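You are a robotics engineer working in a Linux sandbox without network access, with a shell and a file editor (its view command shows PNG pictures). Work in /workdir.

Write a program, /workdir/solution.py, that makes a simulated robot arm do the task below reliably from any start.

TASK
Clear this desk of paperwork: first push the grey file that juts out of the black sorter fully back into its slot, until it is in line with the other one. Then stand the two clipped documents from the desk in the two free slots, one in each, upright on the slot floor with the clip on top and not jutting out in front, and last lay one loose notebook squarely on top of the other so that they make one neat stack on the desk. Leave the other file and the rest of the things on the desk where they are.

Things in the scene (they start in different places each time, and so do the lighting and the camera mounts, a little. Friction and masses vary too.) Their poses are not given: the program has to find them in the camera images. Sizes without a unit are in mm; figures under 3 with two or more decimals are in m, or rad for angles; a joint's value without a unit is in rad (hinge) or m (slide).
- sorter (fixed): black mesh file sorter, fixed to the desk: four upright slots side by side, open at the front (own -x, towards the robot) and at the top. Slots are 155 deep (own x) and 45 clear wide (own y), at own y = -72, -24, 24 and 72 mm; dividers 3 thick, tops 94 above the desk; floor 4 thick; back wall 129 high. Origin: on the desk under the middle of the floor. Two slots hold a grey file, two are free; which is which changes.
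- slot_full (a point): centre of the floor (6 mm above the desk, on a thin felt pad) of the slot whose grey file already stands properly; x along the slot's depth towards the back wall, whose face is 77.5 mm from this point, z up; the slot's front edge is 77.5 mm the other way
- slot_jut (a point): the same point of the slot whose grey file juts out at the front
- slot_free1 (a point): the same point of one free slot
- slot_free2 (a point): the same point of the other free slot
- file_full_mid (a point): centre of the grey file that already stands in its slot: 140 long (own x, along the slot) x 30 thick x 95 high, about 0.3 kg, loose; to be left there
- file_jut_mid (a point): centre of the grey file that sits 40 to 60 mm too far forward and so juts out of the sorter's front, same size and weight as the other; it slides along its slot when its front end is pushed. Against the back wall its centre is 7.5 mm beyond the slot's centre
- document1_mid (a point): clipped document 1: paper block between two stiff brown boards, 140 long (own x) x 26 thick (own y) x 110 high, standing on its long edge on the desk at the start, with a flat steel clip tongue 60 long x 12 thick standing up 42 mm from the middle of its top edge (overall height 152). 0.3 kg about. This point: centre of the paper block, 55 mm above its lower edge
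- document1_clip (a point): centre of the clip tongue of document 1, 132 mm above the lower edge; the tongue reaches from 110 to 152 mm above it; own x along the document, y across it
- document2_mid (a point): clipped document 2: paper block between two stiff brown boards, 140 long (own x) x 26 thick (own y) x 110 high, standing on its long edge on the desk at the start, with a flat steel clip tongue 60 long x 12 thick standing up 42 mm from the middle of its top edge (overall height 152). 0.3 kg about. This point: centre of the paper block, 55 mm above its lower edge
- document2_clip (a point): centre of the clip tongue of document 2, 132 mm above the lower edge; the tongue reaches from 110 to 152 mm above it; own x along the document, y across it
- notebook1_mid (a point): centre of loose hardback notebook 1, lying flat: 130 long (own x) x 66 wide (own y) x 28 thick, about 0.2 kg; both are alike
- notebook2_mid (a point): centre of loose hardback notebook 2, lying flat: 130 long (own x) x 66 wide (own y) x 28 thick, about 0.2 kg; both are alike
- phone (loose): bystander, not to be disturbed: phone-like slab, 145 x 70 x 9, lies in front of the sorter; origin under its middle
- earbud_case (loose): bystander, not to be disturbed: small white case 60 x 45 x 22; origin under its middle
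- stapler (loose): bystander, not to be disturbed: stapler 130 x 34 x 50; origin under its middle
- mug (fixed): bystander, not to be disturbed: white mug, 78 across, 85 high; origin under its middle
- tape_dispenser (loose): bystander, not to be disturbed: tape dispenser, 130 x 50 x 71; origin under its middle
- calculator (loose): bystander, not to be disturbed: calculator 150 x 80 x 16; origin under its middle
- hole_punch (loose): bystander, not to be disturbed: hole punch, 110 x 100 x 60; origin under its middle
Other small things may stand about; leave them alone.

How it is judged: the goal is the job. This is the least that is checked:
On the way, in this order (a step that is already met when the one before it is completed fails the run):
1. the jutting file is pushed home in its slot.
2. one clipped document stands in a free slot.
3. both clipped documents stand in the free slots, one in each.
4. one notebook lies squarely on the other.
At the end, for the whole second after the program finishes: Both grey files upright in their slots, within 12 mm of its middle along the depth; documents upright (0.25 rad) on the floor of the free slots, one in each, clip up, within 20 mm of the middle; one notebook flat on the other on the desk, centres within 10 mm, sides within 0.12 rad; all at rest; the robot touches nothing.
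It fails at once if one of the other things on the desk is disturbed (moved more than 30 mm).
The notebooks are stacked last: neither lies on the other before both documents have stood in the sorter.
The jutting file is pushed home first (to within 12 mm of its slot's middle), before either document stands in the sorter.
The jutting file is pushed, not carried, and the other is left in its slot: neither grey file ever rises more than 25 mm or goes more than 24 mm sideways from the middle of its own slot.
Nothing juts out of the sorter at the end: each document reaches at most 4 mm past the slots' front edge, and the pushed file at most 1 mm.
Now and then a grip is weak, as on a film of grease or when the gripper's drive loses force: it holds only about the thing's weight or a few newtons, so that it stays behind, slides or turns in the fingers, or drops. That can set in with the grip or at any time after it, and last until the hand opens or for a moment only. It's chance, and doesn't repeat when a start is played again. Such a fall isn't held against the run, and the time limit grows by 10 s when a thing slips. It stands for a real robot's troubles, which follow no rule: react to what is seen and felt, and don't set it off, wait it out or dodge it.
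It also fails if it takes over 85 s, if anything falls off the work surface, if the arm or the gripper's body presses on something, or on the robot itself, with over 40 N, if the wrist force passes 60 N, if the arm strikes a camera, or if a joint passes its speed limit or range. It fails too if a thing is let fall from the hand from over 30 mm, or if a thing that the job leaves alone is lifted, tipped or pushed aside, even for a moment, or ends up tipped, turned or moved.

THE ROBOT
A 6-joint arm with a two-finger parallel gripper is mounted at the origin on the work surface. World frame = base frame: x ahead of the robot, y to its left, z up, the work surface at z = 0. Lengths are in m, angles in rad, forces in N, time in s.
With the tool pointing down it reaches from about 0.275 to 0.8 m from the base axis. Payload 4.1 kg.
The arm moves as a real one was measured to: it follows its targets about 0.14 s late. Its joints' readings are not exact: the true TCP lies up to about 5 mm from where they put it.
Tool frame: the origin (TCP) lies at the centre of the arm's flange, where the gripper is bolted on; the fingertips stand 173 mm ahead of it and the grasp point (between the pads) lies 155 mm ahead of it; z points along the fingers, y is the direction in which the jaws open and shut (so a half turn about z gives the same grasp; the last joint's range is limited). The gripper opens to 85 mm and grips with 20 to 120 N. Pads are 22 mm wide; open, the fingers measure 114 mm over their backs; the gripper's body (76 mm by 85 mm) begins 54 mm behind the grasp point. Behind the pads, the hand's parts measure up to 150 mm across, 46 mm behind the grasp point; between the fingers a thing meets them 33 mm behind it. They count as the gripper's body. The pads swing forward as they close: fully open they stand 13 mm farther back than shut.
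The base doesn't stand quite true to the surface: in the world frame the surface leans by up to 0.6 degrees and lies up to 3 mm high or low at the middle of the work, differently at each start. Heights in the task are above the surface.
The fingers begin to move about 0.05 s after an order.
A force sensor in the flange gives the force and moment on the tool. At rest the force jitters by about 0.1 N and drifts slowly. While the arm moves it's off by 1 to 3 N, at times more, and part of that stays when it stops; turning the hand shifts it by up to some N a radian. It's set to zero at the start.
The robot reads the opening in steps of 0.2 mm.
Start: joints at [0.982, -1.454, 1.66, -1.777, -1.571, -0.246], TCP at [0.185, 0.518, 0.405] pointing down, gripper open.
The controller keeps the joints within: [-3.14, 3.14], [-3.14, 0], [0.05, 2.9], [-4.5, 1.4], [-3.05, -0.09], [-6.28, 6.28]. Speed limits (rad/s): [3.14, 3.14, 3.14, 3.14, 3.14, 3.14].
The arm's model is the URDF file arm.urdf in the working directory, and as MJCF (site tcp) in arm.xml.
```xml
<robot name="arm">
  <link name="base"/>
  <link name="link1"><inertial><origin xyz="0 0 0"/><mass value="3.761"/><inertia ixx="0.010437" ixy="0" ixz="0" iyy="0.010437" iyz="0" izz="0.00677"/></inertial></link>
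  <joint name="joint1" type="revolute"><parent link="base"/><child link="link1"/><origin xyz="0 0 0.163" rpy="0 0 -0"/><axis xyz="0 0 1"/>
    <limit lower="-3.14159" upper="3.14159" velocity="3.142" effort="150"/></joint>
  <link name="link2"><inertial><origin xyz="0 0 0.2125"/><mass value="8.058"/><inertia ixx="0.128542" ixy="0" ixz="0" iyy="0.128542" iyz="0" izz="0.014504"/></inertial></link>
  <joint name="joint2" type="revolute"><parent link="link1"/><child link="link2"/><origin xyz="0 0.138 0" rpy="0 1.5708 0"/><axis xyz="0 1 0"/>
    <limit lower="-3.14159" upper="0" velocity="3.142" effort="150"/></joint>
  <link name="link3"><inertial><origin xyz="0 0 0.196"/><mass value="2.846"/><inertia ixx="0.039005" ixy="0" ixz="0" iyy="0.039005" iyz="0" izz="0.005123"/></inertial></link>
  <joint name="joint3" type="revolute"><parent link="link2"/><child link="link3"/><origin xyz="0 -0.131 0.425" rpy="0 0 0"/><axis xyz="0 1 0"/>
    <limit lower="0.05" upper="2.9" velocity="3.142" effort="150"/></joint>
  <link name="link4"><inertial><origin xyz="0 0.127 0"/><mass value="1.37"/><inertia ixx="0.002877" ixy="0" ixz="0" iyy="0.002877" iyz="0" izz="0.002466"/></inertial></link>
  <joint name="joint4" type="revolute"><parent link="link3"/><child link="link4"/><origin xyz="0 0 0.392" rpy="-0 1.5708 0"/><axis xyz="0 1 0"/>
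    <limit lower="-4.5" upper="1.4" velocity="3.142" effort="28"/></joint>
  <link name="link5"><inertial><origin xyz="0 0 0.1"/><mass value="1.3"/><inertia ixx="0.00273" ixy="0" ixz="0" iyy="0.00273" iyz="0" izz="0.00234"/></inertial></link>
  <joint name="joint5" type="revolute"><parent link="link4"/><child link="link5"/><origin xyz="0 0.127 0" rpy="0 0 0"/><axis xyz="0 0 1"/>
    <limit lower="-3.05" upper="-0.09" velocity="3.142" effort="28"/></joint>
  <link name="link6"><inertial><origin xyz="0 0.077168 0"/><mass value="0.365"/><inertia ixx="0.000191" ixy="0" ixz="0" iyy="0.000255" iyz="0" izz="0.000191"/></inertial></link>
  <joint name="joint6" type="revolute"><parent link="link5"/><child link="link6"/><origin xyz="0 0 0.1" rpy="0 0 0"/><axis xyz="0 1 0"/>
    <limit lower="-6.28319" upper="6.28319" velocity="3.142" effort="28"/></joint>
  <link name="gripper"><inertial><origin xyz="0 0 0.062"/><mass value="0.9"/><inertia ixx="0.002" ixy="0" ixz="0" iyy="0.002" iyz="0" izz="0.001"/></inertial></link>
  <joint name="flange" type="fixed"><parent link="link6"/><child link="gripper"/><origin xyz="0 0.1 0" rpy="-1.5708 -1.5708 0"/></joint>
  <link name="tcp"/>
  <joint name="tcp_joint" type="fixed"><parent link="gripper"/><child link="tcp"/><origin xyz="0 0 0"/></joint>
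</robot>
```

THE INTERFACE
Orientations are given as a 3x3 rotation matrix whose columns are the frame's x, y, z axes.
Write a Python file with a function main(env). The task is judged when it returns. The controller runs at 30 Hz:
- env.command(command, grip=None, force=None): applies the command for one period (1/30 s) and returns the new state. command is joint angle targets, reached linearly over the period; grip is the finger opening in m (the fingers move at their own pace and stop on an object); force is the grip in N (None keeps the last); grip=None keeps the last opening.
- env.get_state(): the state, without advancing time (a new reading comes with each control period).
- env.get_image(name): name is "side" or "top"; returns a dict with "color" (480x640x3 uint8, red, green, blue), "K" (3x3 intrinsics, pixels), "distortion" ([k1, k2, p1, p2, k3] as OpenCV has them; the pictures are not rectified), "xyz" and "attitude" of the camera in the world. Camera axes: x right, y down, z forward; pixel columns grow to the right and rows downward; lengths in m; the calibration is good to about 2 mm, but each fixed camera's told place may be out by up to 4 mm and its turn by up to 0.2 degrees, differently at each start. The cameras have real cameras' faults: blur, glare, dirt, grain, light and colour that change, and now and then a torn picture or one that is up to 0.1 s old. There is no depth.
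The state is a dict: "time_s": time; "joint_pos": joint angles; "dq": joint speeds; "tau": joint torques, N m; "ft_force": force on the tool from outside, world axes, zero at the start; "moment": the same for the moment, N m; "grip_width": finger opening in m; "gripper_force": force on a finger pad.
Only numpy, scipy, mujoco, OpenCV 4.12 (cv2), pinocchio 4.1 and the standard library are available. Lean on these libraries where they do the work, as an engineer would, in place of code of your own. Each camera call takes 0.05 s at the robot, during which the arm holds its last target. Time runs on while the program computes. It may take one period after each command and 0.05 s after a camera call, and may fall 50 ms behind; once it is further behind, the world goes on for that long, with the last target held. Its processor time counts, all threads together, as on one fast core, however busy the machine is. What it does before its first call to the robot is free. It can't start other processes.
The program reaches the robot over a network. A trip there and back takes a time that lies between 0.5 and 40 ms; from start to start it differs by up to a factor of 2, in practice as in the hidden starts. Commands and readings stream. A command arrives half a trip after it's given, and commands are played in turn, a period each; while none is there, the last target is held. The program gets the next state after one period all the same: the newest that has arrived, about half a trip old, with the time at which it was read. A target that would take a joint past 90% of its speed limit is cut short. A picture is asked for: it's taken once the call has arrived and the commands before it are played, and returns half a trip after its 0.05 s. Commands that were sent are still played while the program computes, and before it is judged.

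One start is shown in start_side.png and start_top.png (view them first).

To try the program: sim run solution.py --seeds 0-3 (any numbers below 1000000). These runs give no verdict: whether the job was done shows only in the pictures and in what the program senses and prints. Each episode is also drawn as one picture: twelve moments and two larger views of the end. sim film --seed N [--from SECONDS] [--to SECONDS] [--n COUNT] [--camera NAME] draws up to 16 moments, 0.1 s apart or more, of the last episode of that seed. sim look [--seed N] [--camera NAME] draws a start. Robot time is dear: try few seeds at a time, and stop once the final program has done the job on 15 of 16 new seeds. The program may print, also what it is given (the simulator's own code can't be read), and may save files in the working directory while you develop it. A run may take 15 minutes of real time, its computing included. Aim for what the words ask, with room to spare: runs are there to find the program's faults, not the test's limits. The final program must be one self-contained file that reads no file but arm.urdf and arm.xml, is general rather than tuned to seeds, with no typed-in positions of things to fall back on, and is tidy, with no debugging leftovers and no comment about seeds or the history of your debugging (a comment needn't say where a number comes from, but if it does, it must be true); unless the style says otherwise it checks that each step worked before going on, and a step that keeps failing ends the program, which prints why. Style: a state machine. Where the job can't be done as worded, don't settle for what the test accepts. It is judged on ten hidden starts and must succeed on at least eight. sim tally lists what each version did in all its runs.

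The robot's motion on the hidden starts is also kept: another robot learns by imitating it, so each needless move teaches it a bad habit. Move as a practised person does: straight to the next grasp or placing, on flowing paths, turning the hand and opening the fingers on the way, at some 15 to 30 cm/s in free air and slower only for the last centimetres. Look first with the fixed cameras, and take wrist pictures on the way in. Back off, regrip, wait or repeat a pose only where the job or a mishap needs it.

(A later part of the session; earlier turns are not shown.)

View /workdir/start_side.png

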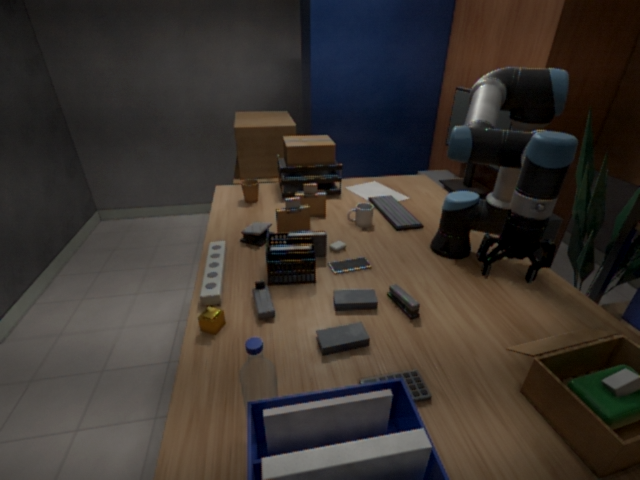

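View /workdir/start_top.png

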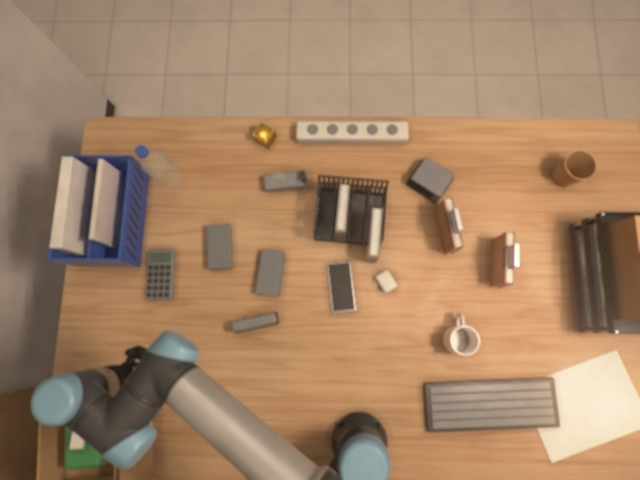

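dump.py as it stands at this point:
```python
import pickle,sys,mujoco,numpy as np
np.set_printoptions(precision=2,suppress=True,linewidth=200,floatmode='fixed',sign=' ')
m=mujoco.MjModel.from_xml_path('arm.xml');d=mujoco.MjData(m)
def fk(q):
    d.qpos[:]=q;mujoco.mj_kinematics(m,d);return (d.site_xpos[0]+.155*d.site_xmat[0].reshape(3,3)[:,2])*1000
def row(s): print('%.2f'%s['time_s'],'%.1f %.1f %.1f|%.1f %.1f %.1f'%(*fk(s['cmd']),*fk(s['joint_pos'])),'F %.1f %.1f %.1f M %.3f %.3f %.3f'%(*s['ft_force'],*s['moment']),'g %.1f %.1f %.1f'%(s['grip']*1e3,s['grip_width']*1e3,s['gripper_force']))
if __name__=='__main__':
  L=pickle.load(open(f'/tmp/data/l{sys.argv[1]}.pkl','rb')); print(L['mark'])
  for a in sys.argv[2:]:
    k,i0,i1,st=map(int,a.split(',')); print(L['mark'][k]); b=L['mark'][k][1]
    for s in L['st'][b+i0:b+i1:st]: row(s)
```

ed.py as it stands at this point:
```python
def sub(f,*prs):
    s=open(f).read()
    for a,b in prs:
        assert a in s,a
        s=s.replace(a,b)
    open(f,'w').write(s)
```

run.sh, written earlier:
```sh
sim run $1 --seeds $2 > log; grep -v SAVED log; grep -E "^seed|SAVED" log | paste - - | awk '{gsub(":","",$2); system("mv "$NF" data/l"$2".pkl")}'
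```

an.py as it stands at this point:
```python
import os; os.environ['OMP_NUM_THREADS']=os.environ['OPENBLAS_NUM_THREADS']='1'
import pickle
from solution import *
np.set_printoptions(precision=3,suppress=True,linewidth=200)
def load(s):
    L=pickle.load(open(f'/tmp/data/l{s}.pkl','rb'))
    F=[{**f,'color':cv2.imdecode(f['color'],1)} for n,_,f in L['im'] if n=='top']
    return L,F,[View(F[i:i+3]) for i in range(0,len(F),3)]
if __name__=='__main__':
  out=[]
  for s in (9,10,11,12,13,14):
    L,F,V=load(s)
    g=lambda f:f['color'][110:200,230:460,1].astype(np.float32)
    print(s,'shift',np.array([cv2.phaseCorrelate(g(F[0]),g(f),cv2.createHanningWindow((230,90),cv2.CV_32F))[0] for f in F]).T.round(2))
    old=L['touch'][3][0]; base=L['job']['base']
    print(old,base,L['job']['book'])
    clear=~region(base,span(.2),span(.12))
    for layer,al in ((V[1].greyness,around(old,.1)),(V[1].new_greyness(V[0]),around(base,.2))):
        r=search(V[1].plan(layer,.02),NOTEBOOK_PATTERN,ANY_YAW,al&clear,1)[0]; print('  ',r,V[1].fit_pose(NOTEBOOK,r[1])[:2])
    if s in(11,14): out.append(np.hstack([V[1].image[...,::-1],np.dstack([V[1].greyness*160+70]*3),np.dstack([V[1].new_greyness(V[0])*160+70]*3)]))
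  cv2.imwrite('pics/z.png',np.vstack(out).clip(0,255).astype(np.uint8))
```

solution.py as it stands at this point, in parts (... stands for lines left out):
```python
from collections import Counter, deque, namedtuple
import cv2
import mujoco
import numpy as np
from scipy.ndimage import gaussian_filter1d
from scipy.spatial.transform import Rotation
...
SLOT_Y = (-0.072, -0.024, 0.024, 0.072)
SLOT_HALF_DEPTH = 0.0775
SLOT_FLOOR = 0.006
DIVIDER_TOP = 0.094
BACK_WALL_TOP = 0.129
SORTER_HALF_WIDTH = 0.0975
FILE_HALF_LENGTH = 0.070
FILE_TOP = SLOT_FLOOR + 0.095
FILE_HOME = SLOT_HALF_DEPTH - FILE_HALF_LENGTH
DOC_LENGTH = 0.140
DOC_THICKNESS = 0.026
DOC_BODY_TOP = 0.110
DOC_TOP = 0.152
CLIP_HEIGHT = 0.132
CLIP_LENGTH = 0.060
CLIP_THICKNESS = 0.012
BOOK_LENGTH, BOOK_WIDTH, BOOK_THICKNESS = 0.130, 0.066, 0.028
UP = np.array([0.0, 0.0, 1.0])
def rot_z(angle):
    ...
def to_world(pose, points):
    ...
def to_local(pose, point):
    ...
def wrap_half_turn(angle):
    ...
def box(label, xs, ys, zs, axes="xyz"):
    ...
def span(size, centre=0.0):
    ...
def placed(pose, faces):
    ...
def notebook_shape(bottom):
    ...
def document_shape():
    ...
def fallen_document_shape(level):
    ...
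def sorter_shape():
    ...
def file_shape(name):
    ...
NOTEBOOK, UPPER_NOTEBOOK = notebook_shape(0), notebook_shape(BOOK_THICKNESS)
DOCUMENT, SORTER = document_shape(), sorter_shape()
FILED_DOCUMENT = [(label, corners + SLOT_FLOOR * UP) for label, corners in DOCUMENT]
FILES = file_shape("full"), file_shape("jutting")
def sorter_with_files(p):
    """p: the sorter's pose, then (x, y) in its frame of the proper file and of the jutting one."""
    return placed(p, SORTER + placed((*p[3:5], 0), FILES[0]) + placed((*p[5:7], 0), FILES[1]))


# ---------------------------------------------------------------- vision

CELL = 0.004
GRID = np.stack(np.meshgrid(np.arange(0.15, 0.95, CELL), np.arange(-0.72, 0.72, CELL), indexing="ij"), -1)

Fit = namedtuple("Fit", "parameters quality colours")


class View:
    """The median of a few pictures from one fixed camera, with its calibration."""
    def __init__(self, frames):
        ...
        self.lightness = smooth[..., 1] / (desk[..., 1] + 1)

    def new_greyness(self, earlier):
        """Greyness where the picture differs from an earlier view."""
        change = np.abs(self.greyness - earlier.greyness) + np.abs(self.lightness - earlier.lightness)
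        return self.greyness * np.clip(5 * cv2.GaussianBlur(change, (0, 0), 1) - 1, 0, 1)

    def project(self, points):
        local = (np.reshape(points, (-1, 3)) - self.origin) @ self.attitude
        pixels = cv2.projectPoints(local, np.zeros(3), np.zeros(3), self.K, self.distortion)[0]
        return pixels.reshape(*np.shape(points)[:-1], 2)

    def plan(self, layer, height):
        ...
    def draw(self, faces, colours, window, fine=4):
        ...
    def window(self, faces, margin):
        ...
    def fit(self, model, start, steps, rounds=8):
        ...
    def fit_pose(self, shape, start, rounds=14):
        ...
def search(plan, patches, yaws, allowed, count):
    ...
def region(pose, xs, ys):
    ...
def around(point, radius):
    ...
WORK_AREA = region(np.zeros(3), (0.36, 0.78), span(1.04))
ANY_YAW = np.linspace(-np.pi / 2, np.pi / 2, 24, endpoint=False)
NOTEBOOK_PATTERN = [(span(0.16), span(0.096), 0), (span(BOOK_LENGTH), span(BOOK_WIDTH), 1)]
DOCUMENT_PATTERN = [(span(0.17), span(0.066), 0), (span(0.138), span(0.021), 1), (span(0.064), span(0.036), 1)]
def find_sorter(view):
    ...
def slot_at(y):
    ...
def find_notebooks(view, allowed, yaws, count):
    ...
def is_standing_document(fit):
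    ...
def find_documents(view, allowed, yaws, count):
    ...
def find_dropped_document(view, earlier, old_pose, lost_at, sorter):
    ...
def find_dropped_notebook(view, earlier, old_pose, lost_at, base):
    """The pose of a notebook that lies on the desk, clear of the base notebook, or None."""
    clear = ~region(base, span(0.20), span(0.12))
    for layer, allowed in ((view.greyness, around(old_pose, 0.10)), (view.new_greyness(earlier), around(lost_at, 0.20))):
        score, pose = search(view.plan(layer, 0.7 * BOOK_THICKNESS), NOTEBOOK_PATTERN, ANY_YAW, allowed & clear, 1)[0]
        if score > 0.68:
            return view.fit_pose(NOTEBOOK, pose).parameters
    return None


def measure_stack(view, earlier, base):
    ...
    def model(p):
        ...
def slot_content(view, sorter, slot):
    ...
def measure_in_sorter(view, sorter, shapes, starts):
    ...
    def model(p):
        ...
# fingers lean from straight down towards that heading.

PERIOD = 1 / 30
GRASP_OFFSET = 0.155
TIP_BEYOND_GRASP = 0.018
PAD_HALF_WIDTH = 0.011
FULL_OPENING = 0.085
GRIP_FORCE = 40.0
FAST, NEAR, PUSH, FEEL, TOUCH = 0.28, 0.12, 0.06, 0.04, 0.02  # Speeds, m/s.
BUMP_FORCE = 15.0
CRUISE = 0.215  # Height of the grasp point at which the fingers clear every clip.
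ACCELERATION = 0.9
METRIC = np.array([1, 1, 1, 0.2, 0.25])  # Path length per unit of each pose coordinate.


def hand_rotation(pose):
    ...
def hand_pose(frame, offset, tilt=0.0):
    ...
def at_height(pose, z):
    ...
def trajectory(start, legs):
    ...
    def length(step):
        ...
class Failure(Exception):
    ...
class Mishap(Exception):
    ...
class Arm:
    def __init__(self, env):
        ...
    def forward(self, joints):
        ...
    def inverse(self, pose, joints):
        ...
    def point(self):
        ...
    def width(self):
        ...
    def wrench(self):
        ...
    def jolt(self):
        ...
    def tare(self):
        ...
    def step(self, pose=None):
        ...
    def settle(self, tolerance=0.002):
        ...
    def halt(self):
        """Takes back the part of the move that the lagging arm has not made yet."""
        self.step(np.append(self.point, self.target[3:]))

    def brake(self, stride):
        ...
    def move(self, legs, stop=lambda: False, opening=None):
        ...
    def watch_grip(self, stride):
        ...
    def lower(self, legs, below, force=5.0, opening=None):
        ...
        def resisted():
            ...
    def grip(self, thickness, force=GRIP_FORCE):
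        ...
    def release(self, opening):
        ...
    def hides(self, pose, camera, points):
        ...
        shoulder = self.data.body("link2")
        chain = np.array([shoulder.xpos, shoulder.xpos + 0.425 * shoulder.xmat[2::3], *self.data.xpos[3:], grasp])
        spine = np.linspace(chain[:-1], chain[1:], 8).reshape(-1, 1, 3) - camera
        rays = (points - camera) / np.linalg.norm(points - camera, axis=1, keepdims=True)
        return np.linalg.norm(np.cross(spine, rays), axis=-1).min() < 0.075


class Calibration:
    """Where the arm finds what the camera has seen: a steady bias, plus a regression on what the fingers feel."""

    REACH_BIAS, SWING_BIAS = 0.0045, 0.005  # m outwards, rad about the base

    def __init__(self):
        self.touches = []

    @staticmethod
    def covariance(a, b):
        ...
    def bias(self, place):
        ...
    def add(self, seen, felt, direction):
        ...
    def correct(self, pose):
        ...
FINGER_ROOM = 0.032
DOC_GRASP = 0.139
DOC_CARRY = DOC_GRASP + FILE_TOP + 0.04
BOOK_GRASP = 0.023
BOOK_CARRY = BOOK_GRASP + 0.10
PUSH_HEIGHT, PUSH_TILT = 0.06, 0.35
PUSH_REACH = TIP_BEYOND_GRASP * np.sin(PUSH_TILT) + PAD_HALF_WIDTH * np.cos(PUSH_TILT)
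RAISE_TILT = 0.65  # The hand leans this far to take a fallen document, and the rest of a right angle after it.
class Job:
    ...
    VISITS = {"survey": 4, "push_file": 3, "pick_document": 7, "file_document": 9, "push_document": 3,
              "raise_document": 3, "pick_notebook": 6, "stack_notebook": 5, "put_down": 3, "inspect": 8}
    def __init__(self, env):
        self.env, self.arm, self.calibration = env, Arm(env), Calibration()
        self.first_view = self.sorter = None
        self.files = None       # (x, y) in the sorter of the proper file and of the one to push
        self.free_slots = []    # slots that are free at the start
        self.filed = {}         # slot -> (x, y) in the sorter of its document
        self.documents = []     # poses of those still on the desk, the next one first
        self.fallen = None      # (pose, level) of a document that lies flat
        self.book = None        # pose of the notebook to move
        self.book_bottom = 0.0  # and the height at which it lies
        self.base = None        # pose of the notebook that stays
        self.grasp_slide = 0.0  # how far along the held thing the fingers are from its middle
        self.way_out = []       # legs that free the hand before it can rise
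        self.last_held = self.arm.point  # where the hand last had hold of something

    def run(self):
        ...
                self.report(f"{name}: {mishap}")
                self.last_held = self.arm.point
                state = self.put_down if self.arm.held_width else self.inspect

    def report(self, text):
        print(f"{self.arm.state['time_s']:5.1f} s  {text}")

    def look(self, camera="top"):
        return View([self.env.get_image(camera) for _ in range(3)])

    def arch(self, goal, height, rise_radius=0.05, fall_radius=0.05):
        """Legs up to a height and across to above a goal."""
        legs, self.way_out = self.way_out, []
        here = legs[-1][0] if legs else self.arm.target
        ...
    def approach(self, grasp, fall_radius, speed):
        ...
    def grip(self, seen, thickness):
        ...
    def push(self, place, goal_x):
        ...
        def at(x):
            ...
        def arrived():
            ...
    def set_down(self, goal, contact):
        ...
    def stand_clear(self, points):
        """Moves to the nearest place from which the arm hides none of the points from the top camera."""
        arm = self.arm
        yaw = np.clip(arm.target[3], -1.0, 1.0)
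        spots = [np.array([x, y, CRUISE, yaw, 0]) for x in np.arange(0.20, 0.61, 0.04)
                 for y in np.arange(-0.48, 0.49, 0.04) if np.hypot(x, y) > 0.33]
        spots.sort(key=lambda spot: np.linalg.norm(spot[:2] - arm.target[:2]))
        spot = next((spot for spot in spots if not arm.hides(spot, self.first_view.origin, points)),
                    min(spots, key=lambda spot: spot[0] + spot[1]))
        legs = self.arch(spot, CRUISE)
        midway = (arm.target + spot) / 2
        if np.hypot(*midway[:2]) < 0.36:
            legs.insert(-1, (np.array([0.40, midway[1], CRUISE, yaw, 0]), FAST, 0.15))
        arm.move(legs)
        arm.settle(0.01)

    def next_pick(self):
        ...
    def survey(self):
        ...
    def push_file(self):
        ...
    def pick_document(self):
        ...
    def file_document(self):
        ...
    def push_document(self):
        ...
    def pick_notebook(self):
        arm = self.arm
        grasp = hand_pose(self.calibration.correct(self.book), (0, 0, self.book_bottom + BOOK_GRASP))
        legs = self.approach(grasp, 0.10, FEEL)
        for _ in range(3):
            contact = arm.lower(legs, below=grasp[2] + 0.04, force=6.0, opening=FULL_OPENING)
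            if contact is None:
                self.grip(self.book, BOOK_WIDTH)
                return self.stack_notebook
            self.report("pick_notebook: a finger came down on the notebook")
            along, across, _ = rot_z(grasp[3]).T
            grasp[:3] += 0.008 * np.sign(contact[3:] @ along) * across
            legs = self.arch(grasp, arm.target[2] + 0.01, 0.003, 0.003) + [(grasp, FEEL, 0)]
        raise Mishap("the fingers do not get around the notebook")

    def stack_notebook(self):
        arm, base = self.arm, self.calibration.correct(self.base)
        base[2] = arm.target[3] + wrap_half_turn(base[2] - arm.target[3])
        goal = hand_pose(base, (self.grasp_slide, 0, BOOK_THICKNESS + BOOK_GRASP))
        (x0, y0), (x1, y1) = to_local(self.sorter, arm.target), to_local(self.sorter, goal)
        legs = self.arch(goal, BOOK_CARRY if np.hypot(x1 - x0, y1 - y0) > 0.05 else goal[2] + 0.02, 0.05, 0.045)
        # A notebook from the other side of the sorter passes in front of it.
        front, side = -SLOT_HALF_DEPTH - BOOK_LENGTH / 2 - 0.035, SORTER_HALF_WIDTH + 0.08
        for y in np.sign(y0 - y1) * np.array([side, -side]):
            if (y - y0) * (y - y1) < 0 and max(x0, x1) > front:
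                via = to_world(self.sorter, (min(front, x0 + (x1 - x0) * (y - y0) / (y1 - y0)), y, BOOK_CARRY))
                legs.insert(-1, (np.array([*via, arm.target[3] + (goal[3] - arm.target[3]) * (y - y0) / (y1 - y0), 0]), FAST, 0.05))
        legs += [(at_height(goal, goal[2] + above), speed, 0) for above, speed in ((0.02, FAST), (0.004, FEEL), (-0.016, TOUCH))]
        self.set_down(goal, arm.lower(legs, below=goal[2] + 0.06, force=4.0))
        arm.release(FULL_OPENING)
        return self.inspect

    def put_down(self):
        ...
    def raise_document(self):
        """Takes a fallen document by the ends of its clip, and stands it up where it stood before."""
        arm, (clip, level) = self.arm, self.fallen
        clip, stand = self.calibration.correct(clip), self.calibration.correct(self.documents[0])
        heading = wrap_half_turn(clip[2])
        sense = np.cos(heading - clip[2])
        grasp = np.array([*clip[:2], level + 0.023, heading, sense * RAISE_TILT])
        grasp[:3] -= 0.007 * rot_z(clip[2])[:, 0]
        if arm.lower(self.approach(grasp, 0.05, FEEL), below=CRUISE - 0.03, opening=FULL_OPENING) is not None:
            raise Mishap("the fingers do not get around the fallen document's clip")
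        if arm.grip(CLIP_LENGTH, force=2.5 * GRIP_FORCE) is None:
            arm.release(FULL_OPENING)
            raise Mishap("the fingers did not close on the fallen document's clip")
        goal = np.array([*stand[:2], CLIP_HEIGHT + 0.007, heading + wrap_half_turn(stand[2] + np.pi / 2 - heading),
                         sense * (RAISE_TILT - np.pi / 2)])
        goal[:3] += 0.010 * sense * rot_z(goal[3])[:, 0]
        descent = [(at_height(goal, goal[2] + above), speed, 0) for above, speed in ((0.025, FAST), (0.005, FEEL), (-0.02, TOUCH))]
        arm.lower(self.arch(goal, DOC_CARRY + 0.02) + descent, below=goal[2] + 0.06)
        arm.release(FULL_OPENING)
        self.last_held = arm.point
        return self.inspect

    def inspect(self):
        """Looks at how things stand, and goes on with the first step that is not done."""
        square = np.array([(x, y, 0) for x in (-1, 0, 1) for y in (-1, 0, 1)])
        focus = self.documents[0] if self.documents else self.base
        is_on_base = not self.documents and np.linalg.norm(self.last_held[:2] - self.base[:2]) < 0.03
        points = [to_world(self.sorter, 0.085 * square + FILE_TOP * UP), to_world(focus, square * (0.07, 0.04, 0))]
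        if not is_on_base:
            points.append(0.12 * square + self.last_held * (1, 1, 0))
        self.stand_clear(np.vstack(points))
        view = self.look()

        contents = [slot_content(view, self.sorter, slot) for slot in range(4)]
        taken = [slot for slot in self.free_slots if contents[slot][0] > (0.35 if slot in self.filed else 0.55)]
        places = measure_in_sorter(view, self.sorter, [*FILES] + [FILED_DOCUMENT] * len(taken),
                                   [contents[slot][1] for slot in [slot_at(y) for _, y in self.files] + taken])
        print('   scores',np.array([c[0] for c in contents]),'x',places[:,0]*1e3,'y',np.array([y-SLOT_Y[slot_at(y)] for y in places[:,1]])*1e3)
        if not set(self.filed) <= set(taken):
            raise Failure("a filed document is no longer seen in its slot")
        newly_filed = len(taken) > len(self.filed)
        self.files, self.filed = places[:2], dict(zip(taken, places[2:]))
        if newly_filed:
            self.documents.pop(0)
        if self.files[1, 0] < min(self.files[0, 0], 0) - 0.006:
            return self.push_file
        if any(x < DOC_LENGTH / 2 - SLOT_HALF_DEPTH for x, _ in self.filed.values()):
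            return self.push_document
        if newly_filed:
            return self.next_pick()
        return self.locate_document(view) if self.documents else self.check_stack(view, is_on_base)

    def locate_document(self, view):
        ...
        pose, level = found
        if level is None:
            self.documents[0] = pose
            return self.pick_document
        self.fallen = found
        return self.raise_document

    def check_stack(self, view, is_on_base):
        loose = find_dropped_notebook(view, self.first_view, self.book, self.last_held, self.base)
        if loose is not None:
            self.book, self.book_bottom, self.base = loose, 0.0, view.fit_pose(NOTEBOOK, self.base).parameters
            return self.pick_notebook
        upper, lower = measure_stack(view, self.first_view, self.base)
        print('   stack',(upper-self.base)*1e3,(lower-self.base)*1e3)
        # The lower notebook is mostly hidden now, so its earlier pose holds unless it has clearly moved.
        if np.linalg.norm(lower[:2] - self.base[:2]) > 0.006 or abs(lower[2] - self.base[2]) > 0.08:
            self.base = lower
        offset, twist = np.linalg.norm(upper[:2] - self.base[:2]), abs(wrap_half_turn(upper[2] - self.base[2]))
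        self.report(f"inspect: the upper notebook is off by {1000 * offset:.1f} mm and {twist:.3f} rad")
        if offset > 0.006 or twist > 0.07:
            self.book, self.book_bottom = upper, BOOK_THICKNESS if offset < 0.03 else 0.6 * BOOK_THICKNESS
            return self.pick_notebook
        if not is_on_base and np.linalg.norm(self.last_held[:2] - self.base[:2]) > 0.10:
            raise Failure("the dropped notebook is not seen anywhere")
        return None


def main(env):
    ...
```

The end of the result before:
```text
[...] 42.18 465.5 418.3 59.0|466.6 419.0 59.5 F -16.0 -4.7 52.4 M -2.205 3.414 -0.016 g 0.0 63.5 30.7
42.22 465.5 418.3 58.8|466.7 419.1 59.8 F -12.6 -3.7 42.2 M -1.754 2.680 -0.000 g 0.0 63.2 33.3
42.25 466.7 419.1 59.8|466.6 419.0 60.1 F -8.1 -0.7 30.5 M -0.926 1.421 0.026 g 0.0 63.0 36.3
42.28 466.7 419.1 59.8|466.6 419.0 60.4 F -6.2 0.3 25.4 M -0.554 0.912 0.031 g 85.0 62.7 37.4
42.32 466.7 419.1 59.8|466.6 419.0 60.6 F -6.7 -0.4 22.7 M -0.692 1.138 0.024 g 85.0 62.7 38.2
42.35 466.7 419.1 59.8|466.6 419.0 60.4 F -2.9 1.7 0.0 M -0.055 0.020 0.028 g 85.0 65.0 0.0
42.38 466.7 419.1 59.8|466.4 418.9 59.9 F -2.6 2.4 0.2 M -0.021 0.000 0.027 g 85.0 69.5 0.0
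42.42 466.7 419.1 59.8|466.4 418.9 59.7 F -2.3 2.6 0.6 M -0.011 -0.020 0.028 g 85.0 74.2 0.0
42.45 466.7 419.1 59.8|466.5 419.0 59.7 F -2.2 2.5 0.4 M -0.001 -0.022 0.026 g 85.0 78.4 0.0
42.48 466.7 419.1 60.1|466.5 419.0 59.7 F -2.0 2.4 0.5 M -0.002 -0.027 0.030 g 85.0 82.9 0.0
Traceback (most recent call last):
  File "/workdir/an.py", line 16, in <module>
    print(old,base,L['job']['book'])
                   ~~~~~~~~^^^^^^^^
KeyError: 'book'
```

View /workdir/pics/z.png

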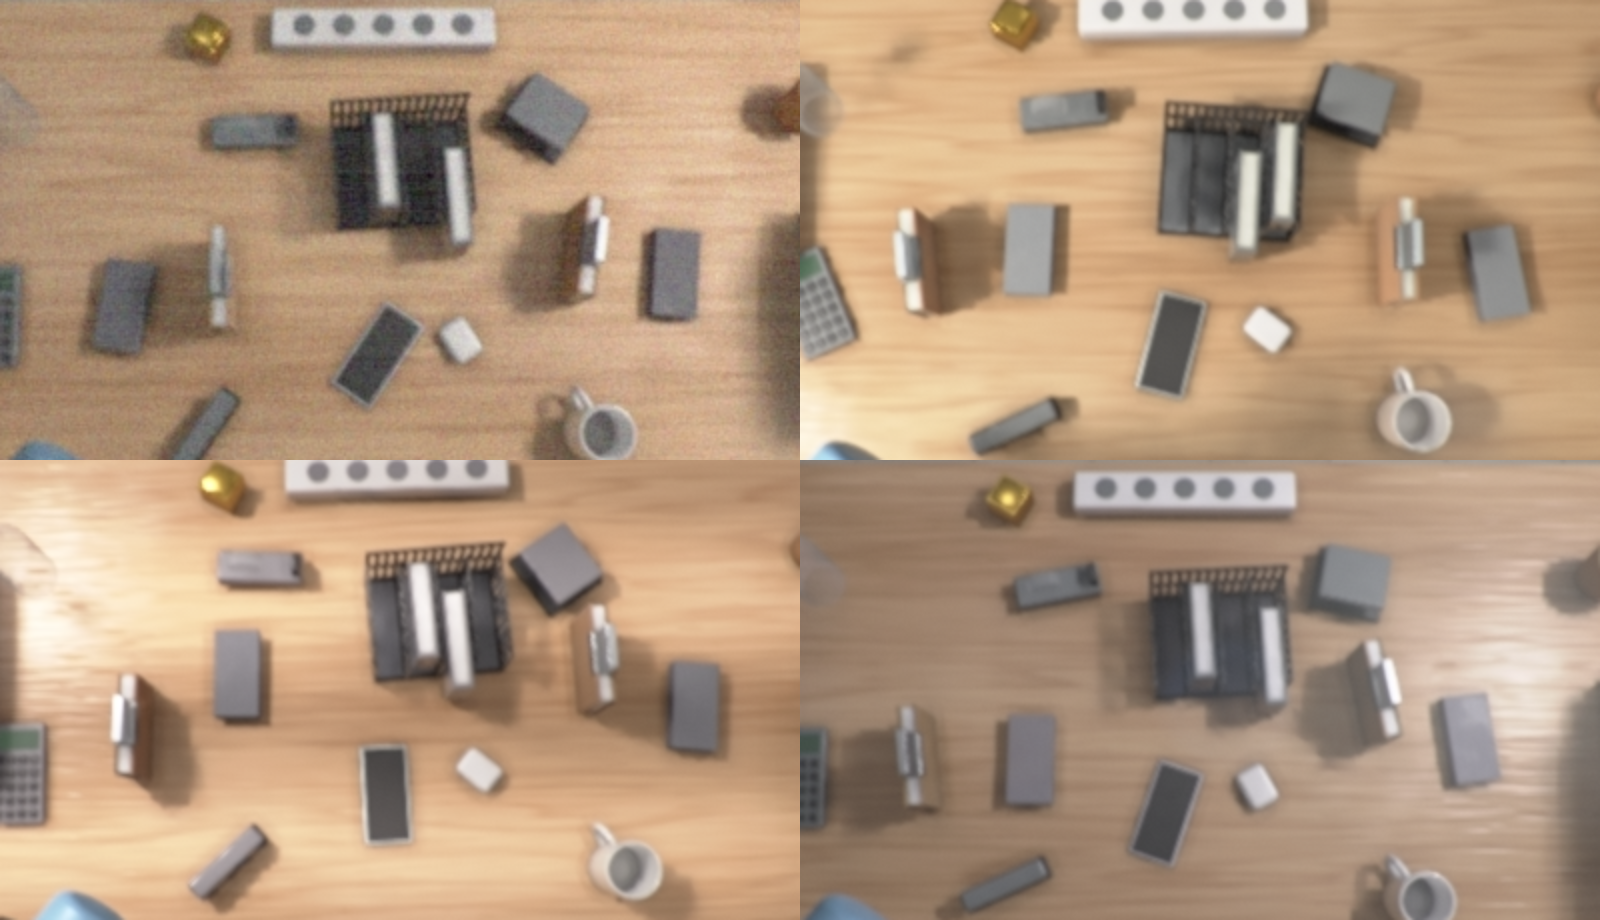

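```bash
cd /workdir; sed -i "s/,L\['job'\]\['book'\]//" an.py; python3 an.py;  python3 dump.py 13 8,-22,0,1 | cut -c1-110
```

View /workdir/pics/z.png

```text
9 shift [[ 0.   -0.06 -0.02  0.11  0.02  0.02]
 [ 0.    0.01  0.06 -0.13 -0.11 -0.16]]
[0.544 0.266] [0.562 0.401 0.024]
   (np.float64(0.5925898564180542), array([ 0.602,  0.204, -1.571])) (array([ 0.604,  0.219, -1.411]), np.float64(0.2170122612412949))
   (np.float64(0.6545821019167026), array([0.41 , 0.276, 0.785])) (array([0.403, 0.268, 0.647]), np.float64(0.4304342963900385))
10 shift [[-0.   -0.01 -0.04  0.2   0.14  0.27]
 [-0.    0.01  0.05  0.03  0.07  0.02]]
[ 0.524 -0.257] [0.493 0.408 0.007]
   (np.float64(0.20562800082490904), array([ 0.466, -0.216, -1.571])) (array([ 0.477, -0.244, -1.722]), np.float64(0.2812699950015267))
   (np.float64(0.6201161172945594), array([ 0.338,  0.312, -0.916])) (array([ 0.333,  0.321, -0.968]), np.float64(0.40036349436432694))
11 shift [[-0.    0.03 -0.    0.    0.03  0.08 -0.02 -0.04 -0.05  0.03  0.03 -0.03]
 [ 0.    0.01 -0.04 -0.08 -0.03 -0.02  0.07 -0.    0.07 -0.01  0.05  0.03]]
[ 0.576 -0.264] [ 0.463  0.415 -0.138]
   (np.float64(0.4760912620245704), array([ 0.534, -0.256, -1.44 ])) (array([ 0.53 , -0.238, -1.517]), np.float64(0.18757945787909602))
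   (np.float64(0.6981059604008937), array([ 0.582,  0.304, -0.131])) (array([ 0.588,  0.292, -0.305]), np.float64(0.24133051976506936))
12 shift [[-0.    0.01 -0.01  0.13  0.16  0.12]
 [ 0.    0.05 -0.03  0.01  0.08  0.11]]
[ 0.537 -0.401] [ 0.535  0.415 -0.159]
   (np.float64(0.2959677907032298), array([ 0.606, -0.472, -1.44 ])) (array([ 0.614, -0.47 , -1.507]), np.float64(0.26347497050283675))
   (np.float64(0.41194050687999706), array([ 0.37 ,  0.304, -1.047])) (array([ 0.348,  0.311, -0.934]), np.float64(0.5570883013448247))
13 shift [[ 0.   -0.02 -0.02 -0.11 -0.04 -0.07]
 [ 0.   -0.06 -0.05  0.05  0.01  0.07]]
[ 0.595 -0.248] [ 0.542  0.26  -0.201]
   (np.float64(0.2308608636055866), array([ 0.562, -0.324, -1.571])) (array([ 0.562, -0.326, -1.547]), np.float64(0.24252710355131435))
   (np.float64(0.5555388256324455), array([ 0.402,  0.396, -1.571])) (array([ 0.396,  0.392, -1.59 ]), np.float64(0.39764729655796316))
14 shift [[ 0.   -0.04 -0.03  0.01  0.12  0.04]
 [ 0.    0.01  0.02 -0.01  0.11  0.03]]
[0.458 0.252] [ 0.499  0.41  -0.004]
   (np.float64(0.4527066898533273), array([0.362, 0.276, 1.178])) (array([0.368, 0.282, 1.03 ]), np.float64(0.35337814201092477))
   (np.float64(0.6807113434037665), array([ 0.342,  0.308, -0.785])) (array([ 0.333,  0.325, -0.977]), np.float64(0.5066849717752899))
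[('survey', 0), ('push_file', 0), ('pick_document', 145), ('file_document', 251), ('pick_document', 387), ('fi
('inspect', 849)
28.32 544.6 265.3 59.7|544.3 265.2 66.5 F 5.1 3.0 -1.3 M 0.008 -0.008 -0.132 g 0.0 63.2 44.2
28.35 544.6 265.3 58.4|544.4 265.3 65.0 F 4.6 2.8 -0.2 M 0.001 0.003 -0.126 g 0.0 63.2 44.4
28.38 544.6 265.3 57.1|544.5 265.3 63.7 F 4.8 2.9 1.1 M 0.006 -0.028 -0.118 g 0.0 63.2 44.4
28.42 544.6 265.3 56.0|544.6 265.3 62.5 F 5.6 2.7 2.5 M 0.007 -0.042 -0.121 g 0.0 63.2 44.5
28.45 544.6 265.3 62.5|544.7 265.3 61.2 F 1.3 1.3 22.0 M -0.052 0.714 -0.117 g 0.0 63.2 47.2
28.48 544.6 265.3 62.3|545.2 265.4 60.8 F -5.8 0.2 36.2 M -0.662 2.761 -0.132 g 0.0 63.2 47.4
28.52 544.6 265.3 62.1|545.4 265.5 60.8 F -1.4 1.5 25.5 M -0.400 1.716 -0.136 g 0.0 63.2 46.1
28.55 544.6 265.3 61.8|545.4 265.5 61.1 F 6.9 4.6 6.6 M 0.284 -0.430 -0.170 g 0.0 63.2 44.7
28.58 544.6 265.3 61.4|545.1 265.4 61.3 F 5.0 4.4 2.5 M 0.179 -0.079 -0.168 g 0.0 63.2 44.8
28.62 544.6 265.3 61.1|544.9 265.4 61.4 F 5.2 4.0 1.4 M 0.158 -0.021 -0.166 g 0.0 63.2 44.8
28.65 544.6 265.3 60.7|544.8 265.4 61.6 F 5.7 3.6 1.6 M 0.163 -0.024 -0.169 g 0.0 63.2 44.7
28.68 544.6 265.3 60.2|544.8 265.4 61.6 F 5.1 3.6 2.1 M 0.158 -0.044 -0.167 g 0.0 63.2 44.7
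28.72 544.6 265.3 59.5|544.8 265.4 61.5 F 5.7 3.4 2.3 M 0.129 -0.072 -0.160 g 0.0 63.2 44.6
28.75 544.6 265.3 58.9|544.8 265.3 61.4 F 4.6 2.7 6.5 M 0.098 0.216 -0.133 g 0.0 63.2 45.0
28.78 544.6 265.3 58.2|544.9 265.4 61.2 F 2.0 1.8 11.5 M -0.110 0.912 -0.107 g 0.0 63.2 45.4
28.82 544.8 265.4 61.2|545.0 265.4 61.1 F 0.1 1.6 16.7 M -0.222 1.307 -0.118 g 0.0 63.2 45.8
28.85 544.8 265.4 61.2|545.1 265.5 60.9 F -1.5 1.2 23.4 M -0.335 1.739 -0.113 g 85.0 63.2 46.3
28.88 544.8 265.4 61.2|545.2 265.5 61.0 F -0.3 1.7 18.8 M -0.258 1.429 -0.112 g 85.0 63.2 45.8
28.92 544.8 265.4 61.2|545.1 265.5 61.0 F 4.8 3.6 0.6 M 0.074 -0.039 -0.125 g 85.0 64.5 0.8
28.95 544.8 265.4 61.2|544.9 265.4 60.8 F 4.7 3.4 0.1 M -0.006 0.018 -0.126 g 85.0 69.0 0.0
28.98 544.8 265.4 61.2|544.8 265.4 60.8 F 5.0 3.7 -0.2 M -0.002 0.002 -0.128 g 85.0 73.5 0.0
29.02 544.8 265.4 61.2|544.8 265.4 60.9 F 5.2 3.4 -0.1 M 0.000 -0.008 -0.134 g 85.0 77.9 0.0
```

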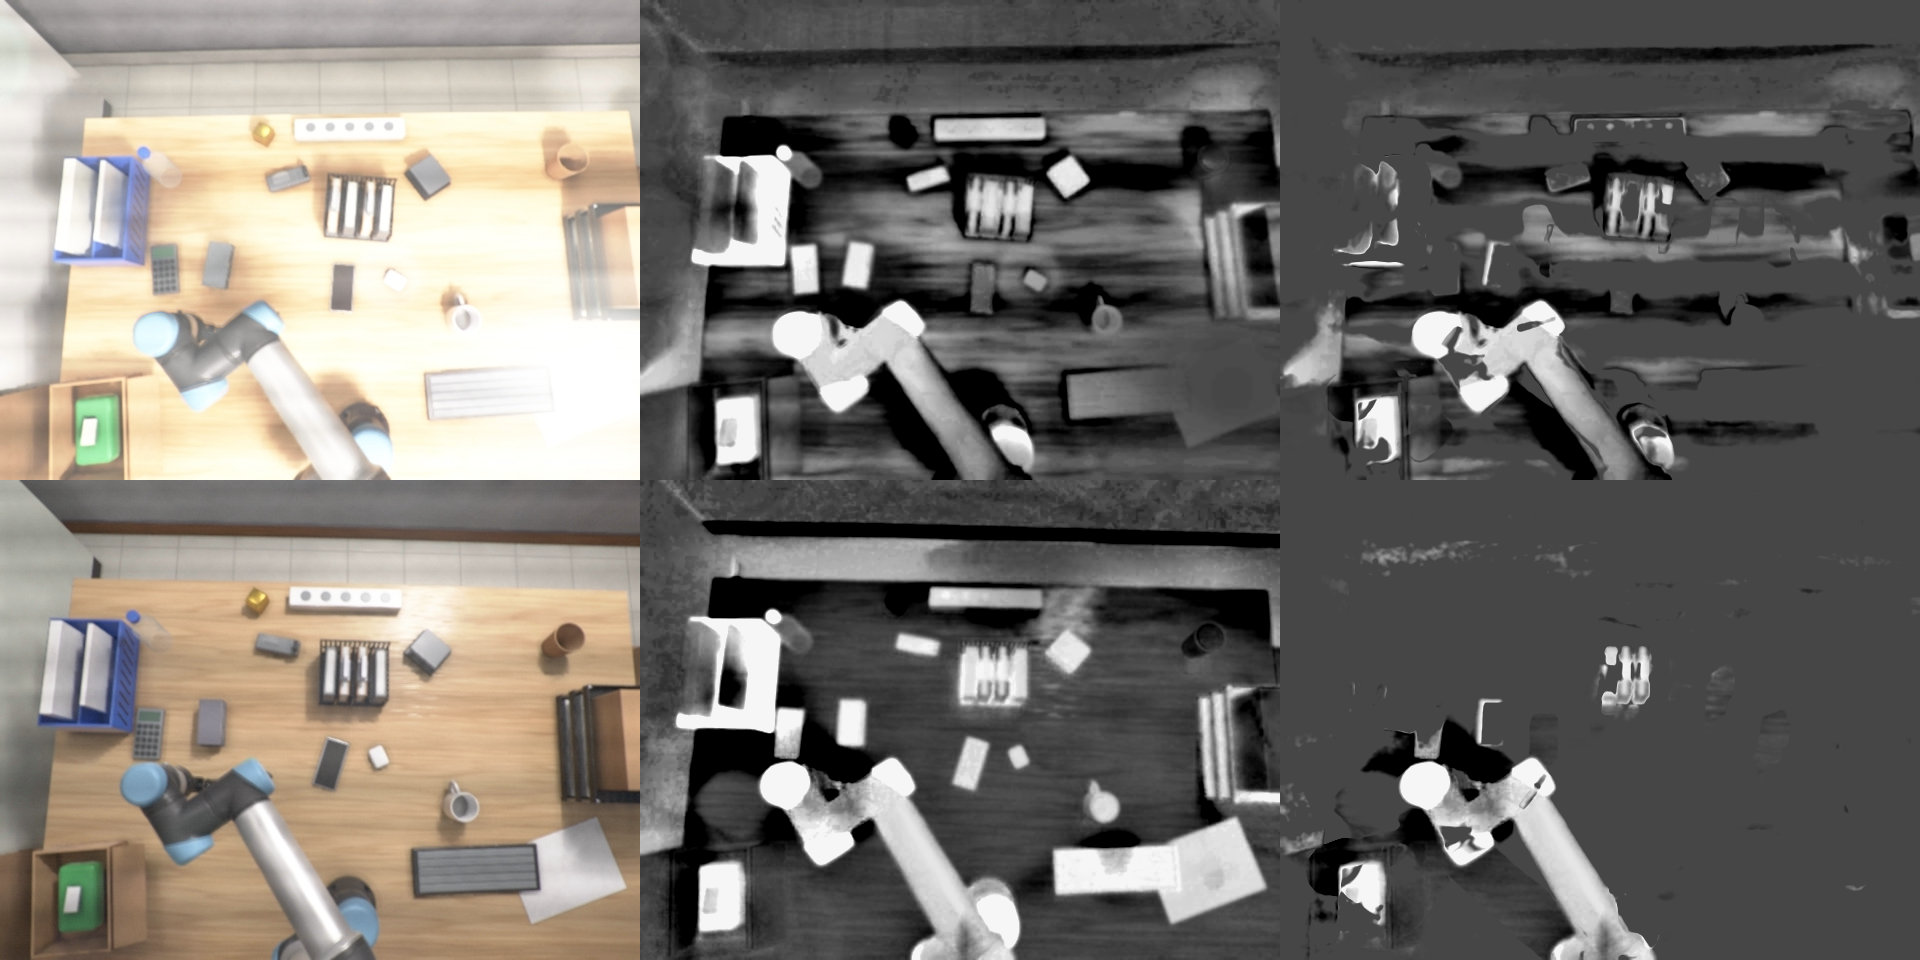

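```bash
cd /workdir; python3 - <<'E'
from ed import sub
def cut(f,a,b,new):
    s=open(f).read(); i=s.index(a); j=s.index(b,i) if b else len(s); open(f,'w').write(s[:i]+new+s[j:])
cut('arm.py','    def hides','\n\nclass Calibration','''    def spine(self, pose):
        """Points along the middle of the arm's links when the hand is at a pose."""
        swing = np.arctan2(pose[1], pose[0]) - np.arctan2(self.target[1], self.target[0])
        grasp, _ = self.forward(self.inverse(pose, self.joints + swing * np.array([1, 0, 0, 0, 0, 1])))
        shoulder = self.data.body("link2")
        elbow = shoulder.xpos + self.model.body("link3").pos[2] * shoulder.xmat[2::3]
        chain = np.array([shoulder.xpos, elbow, *self.data.xpos[3:], grasp])
        return np.linspace(chain[:-1], chain[1:], 8).reshape(-1, 3)
''')
sub('vis.py',("    def project(self",'''    def is_blocked(self, points, spine):
        """Whether an arm along the spine stands in the line of sight to any of the points."""
        rays = (points - self.origin) / np.linalg.norm(points - self.origin, axis=1, keepdims=True)
        return np.linalg.norm(np.cross(spine[:, None] - self.origin, rays), axis=-1).min() < ARM_RADIUS

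    def blank_out(self, spine):
        """Keeps an arm along the spine from being taken for a grey thing on the desk."""
        radii = ARM_RADIUS * self.K[0, 0] / ((spine - self.origin) @ self.attitude[:, 2])
        for centre, radius in zip(self.project(spine).astype(int).tolist(), radii):
            cv2.circle(self.greyness, centre, int(radius) + 2, 0, cv2.FILLED)

    def project(self'''),("CELL = 0.004\n","ARM_RADIUS = 0.075\nCELL = 0.004\n"),
('''        if score > 0.68:
            return view.fit_pose(NOTEBOOK, pose).parameters
''','''        fit = view.fit_pose(NOTEBOOK, pose)
        if score > 0.7 and fit.quality > 0.5:
            return fit.parameters
'''))
sub('arm.py',("0.06, 0.04, 0.02  #","0.06, 0.033, 0.02  #"),("GRIP_FORCE = 40.0","GRIP_FORCE = 32.0"),
('''        self.step(np.append(self.point, self.target[3:]))
''','''        point = self.point
        for recoil in (np.clip(point - self.target[:3], -0.003, 0.003), 0):
            self.step(np.append(point + recoil, self.target[3:]))
'''))
sub('job.py',("not arm.hides(spot, self.first_view.origin, points)","not self.first_view.is_blocked(points, arm.spine(spot))"),
("force=2.5 * GRIP_FORCE","force=3 * GRIP_FORCE"),
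('''    def look(self, camera="top"):
        return View([self.env.get_image(camera) for _ in range(3)])''','''    def look(self):
        view = View([self.env.get_image("top") for _ in range(3)])
        view.blank_out(self.arm.spine(self.arm.target))
        return view'''),
("((0.02, FAST), (0.004, FEEL), (-0.016, TOUCH))","((0.024, FAST), (0.003, FEEL), (-0.016, TOUCH))"),
('''force=4.0))
        arm.release(FULL_OPENING)
''','''force=4.0))
        arm.release(FULL_OPENING)
        self.laid_on_base = True
'''),
("        grasp = hand_pose(self.calibration.correct(self.book)","        self.laid_on_base = False\n        grasp = hand_pose(self.calibration.correct(self.book)"),
("        self.grasp_slide = 0.0 ","        self.laid_on_base = False\n        self.grasp_slide = 0.0 "),
("        is_on_base = not self.documents and np.linalg.norm(self.last_held[:2] - self.base[:2]) < 0.03\n",""),
("        if not is_on_base:\n            points","        if not self.laid_on_base:\n            points"),
("check_stack(view, is_on_base)","check_stack(view)"),
('''    def check_stack(self, view, is_on_base):
        loose = find_dropped_notebook(view, self.first_view, self.book, self.last_held, self.base)
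        if loose is not None:
            self.book, self.book_bottom, self.base = loose, 0.0, view.fit_pose(NOTEBOOK, self.base).parameters
            return self.pick_notebook
''','''    def check_stack(self, view):
        if not self.laid_on_base:
            loose = find_dropped_notebook(view, self.first_view, self.book, self.last_held, self.base)
            if loose is not None:
                self.book, self.book_bottom = loose, 0.0
                if np.linalg.norm(self.last_held[:2] - self.base[:2]) < 0.12:
                    self.base = view.fit_pose(NOTEBOOK, self.base).parameters
                return self.pick_notebook
            if np.linalg.norm(self.last_held[:2] - self.base[:2]) > 0.10:
                self.report("inspect: the loose notebook is not seen lying flat")
                return self.inspect
'''),
('''        if not is_on_base and np.linalg.norm(self.last_held[:2] - self.base[:2]) > 0.10:
            raise Failure("the dropped notebook is not seen anywhere")
''',''))
sub('logw.py',("'books'","'book','fallen','last_held'"),("        f='data","""        dips=[round(s['time_s'],1) for a,s in zip(L['st'],L['st'][1:]) if a['gripper_force']>=25>s['gripper_force'] and s['grip']==0]; print('pad-force dips',dips)
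        f='data"""))
E
cat > inj.py <<'E'

_fd=Job.file_document
def file_document(self):
    if not hasattr(self,'inj'):
        self.inj=1; a=self.arm; a.release(.03)
        d=rot_z(a.target[3])[:,1]*np.sign(a.target[1])*SIDE
        a.move([(a.target+np.append(d*.06,(0,0)),.08,0)]); a.settle()
        raise Mishap('INJECTED topple')
    return _fd(self)
Job.file_document=file_document
_sn=Job.stack_notebook
def stack_notebook(self):
    if not hasattr(self,'inj2'):
        self.inj2=1; a=self.arm
        a.move([(a.target+(0,0,.012,0,0),.1,0),(a.target+(-.01,0,.012,.6,0),.1,0)]); a.settle(); a.release(.085)
        raise Mishap('INJECTED notebook loss')
    return _sn(self)
Job.stack_notebook=stack_notebook
E
cat vis.py arm.py job.py > solution.py; (cat solution.py; echo "SIDE=1"; cat inj.py logw.py) > dev.py; bash run.sh dev.py 15 | grep -v "  set"; (cat solution.py; echo "SIDE=-1"; cat inj.py logw.py) > dev.py; bash run.sh dev.py 4 | grep -v "  set"
```

```text
seed 15: stopped at 15.27 s: the arm or the gripper's body pressed on something with over 40 N (gripper body/arm wrist3 on magazine_tray_c1) (15.27 s, 0.99 s of it while the program computed)
  peaks (forces smoothed over 0.04 s; joint_speed as a share of its limit): {'wrist_N': 43.61, 'joint_speed': 0.56}
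  printed:
     10.5 s  file_document: INJECTED topple
       scores [ 0.782   0.8007 -0.0061  0.1797] x [0.057  0.7589] y [ 1.6827 -2.905 ]
       lying [(np.float64(0.7196752273817003), array([ 0.4658,  0.5355, -1.553 ]), 0.0)]
    survey@0 push_file@0 pick_document@143 file_document@259 inspect@295 raise_document@339
    touch [(-0.04, 2.0), (0.4, -0.2)]
    pad-force dips []
seed 15 drawn, picture: /workdir/pics/film_35_15.png
1 run
seed 4: ran (27.37 s, 0.91 s of it while the program computed)
  peaks (forces smoothed over 0.04 s; joint_speed as a share of its limit): {'wrist_N': 2.06, 'joint_speed': 0.36}
  printed:
      9.4 s  file_document: INJECTED topple
       scores [0.5338 0.7957 0.597  0.7991] x [ -0.0296  -0.4396 -30.0315] y [-2.3202 -1.8841  4.1477]
       scores [0.3803 0.8013 0.5549 0.8199] x [  0.2526  -0.0619 -25.9905] y [-2.6995 -1.9832  7.1039]
       scores [0.4032 0.7875 0.5619 0.807 ] x [  0.0302  -0.3527 -24.9961] y [-2.726  -2.0227  7.0729]
       scores [0.4045 0.7904 0.552  0.8111] x [  0.2339  -0.1757 -23.8047] y [-2.7318 -2.0065  6.9149]
     25.7 s  gave up: step 'push_document' keeps failing
    survey@0 push_file@0 pick_document@133 file_document@222 inspect@259 push_document@302 inspect@399 push_document@449 inspect@531 push_document@582 inspect@663
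    touch [(0.09, 2.5), (0.25, 0.8)]
    pad-force dips []
seed 4 drawn, picture: /workdir/pics/film_36_4.png
1 run
```

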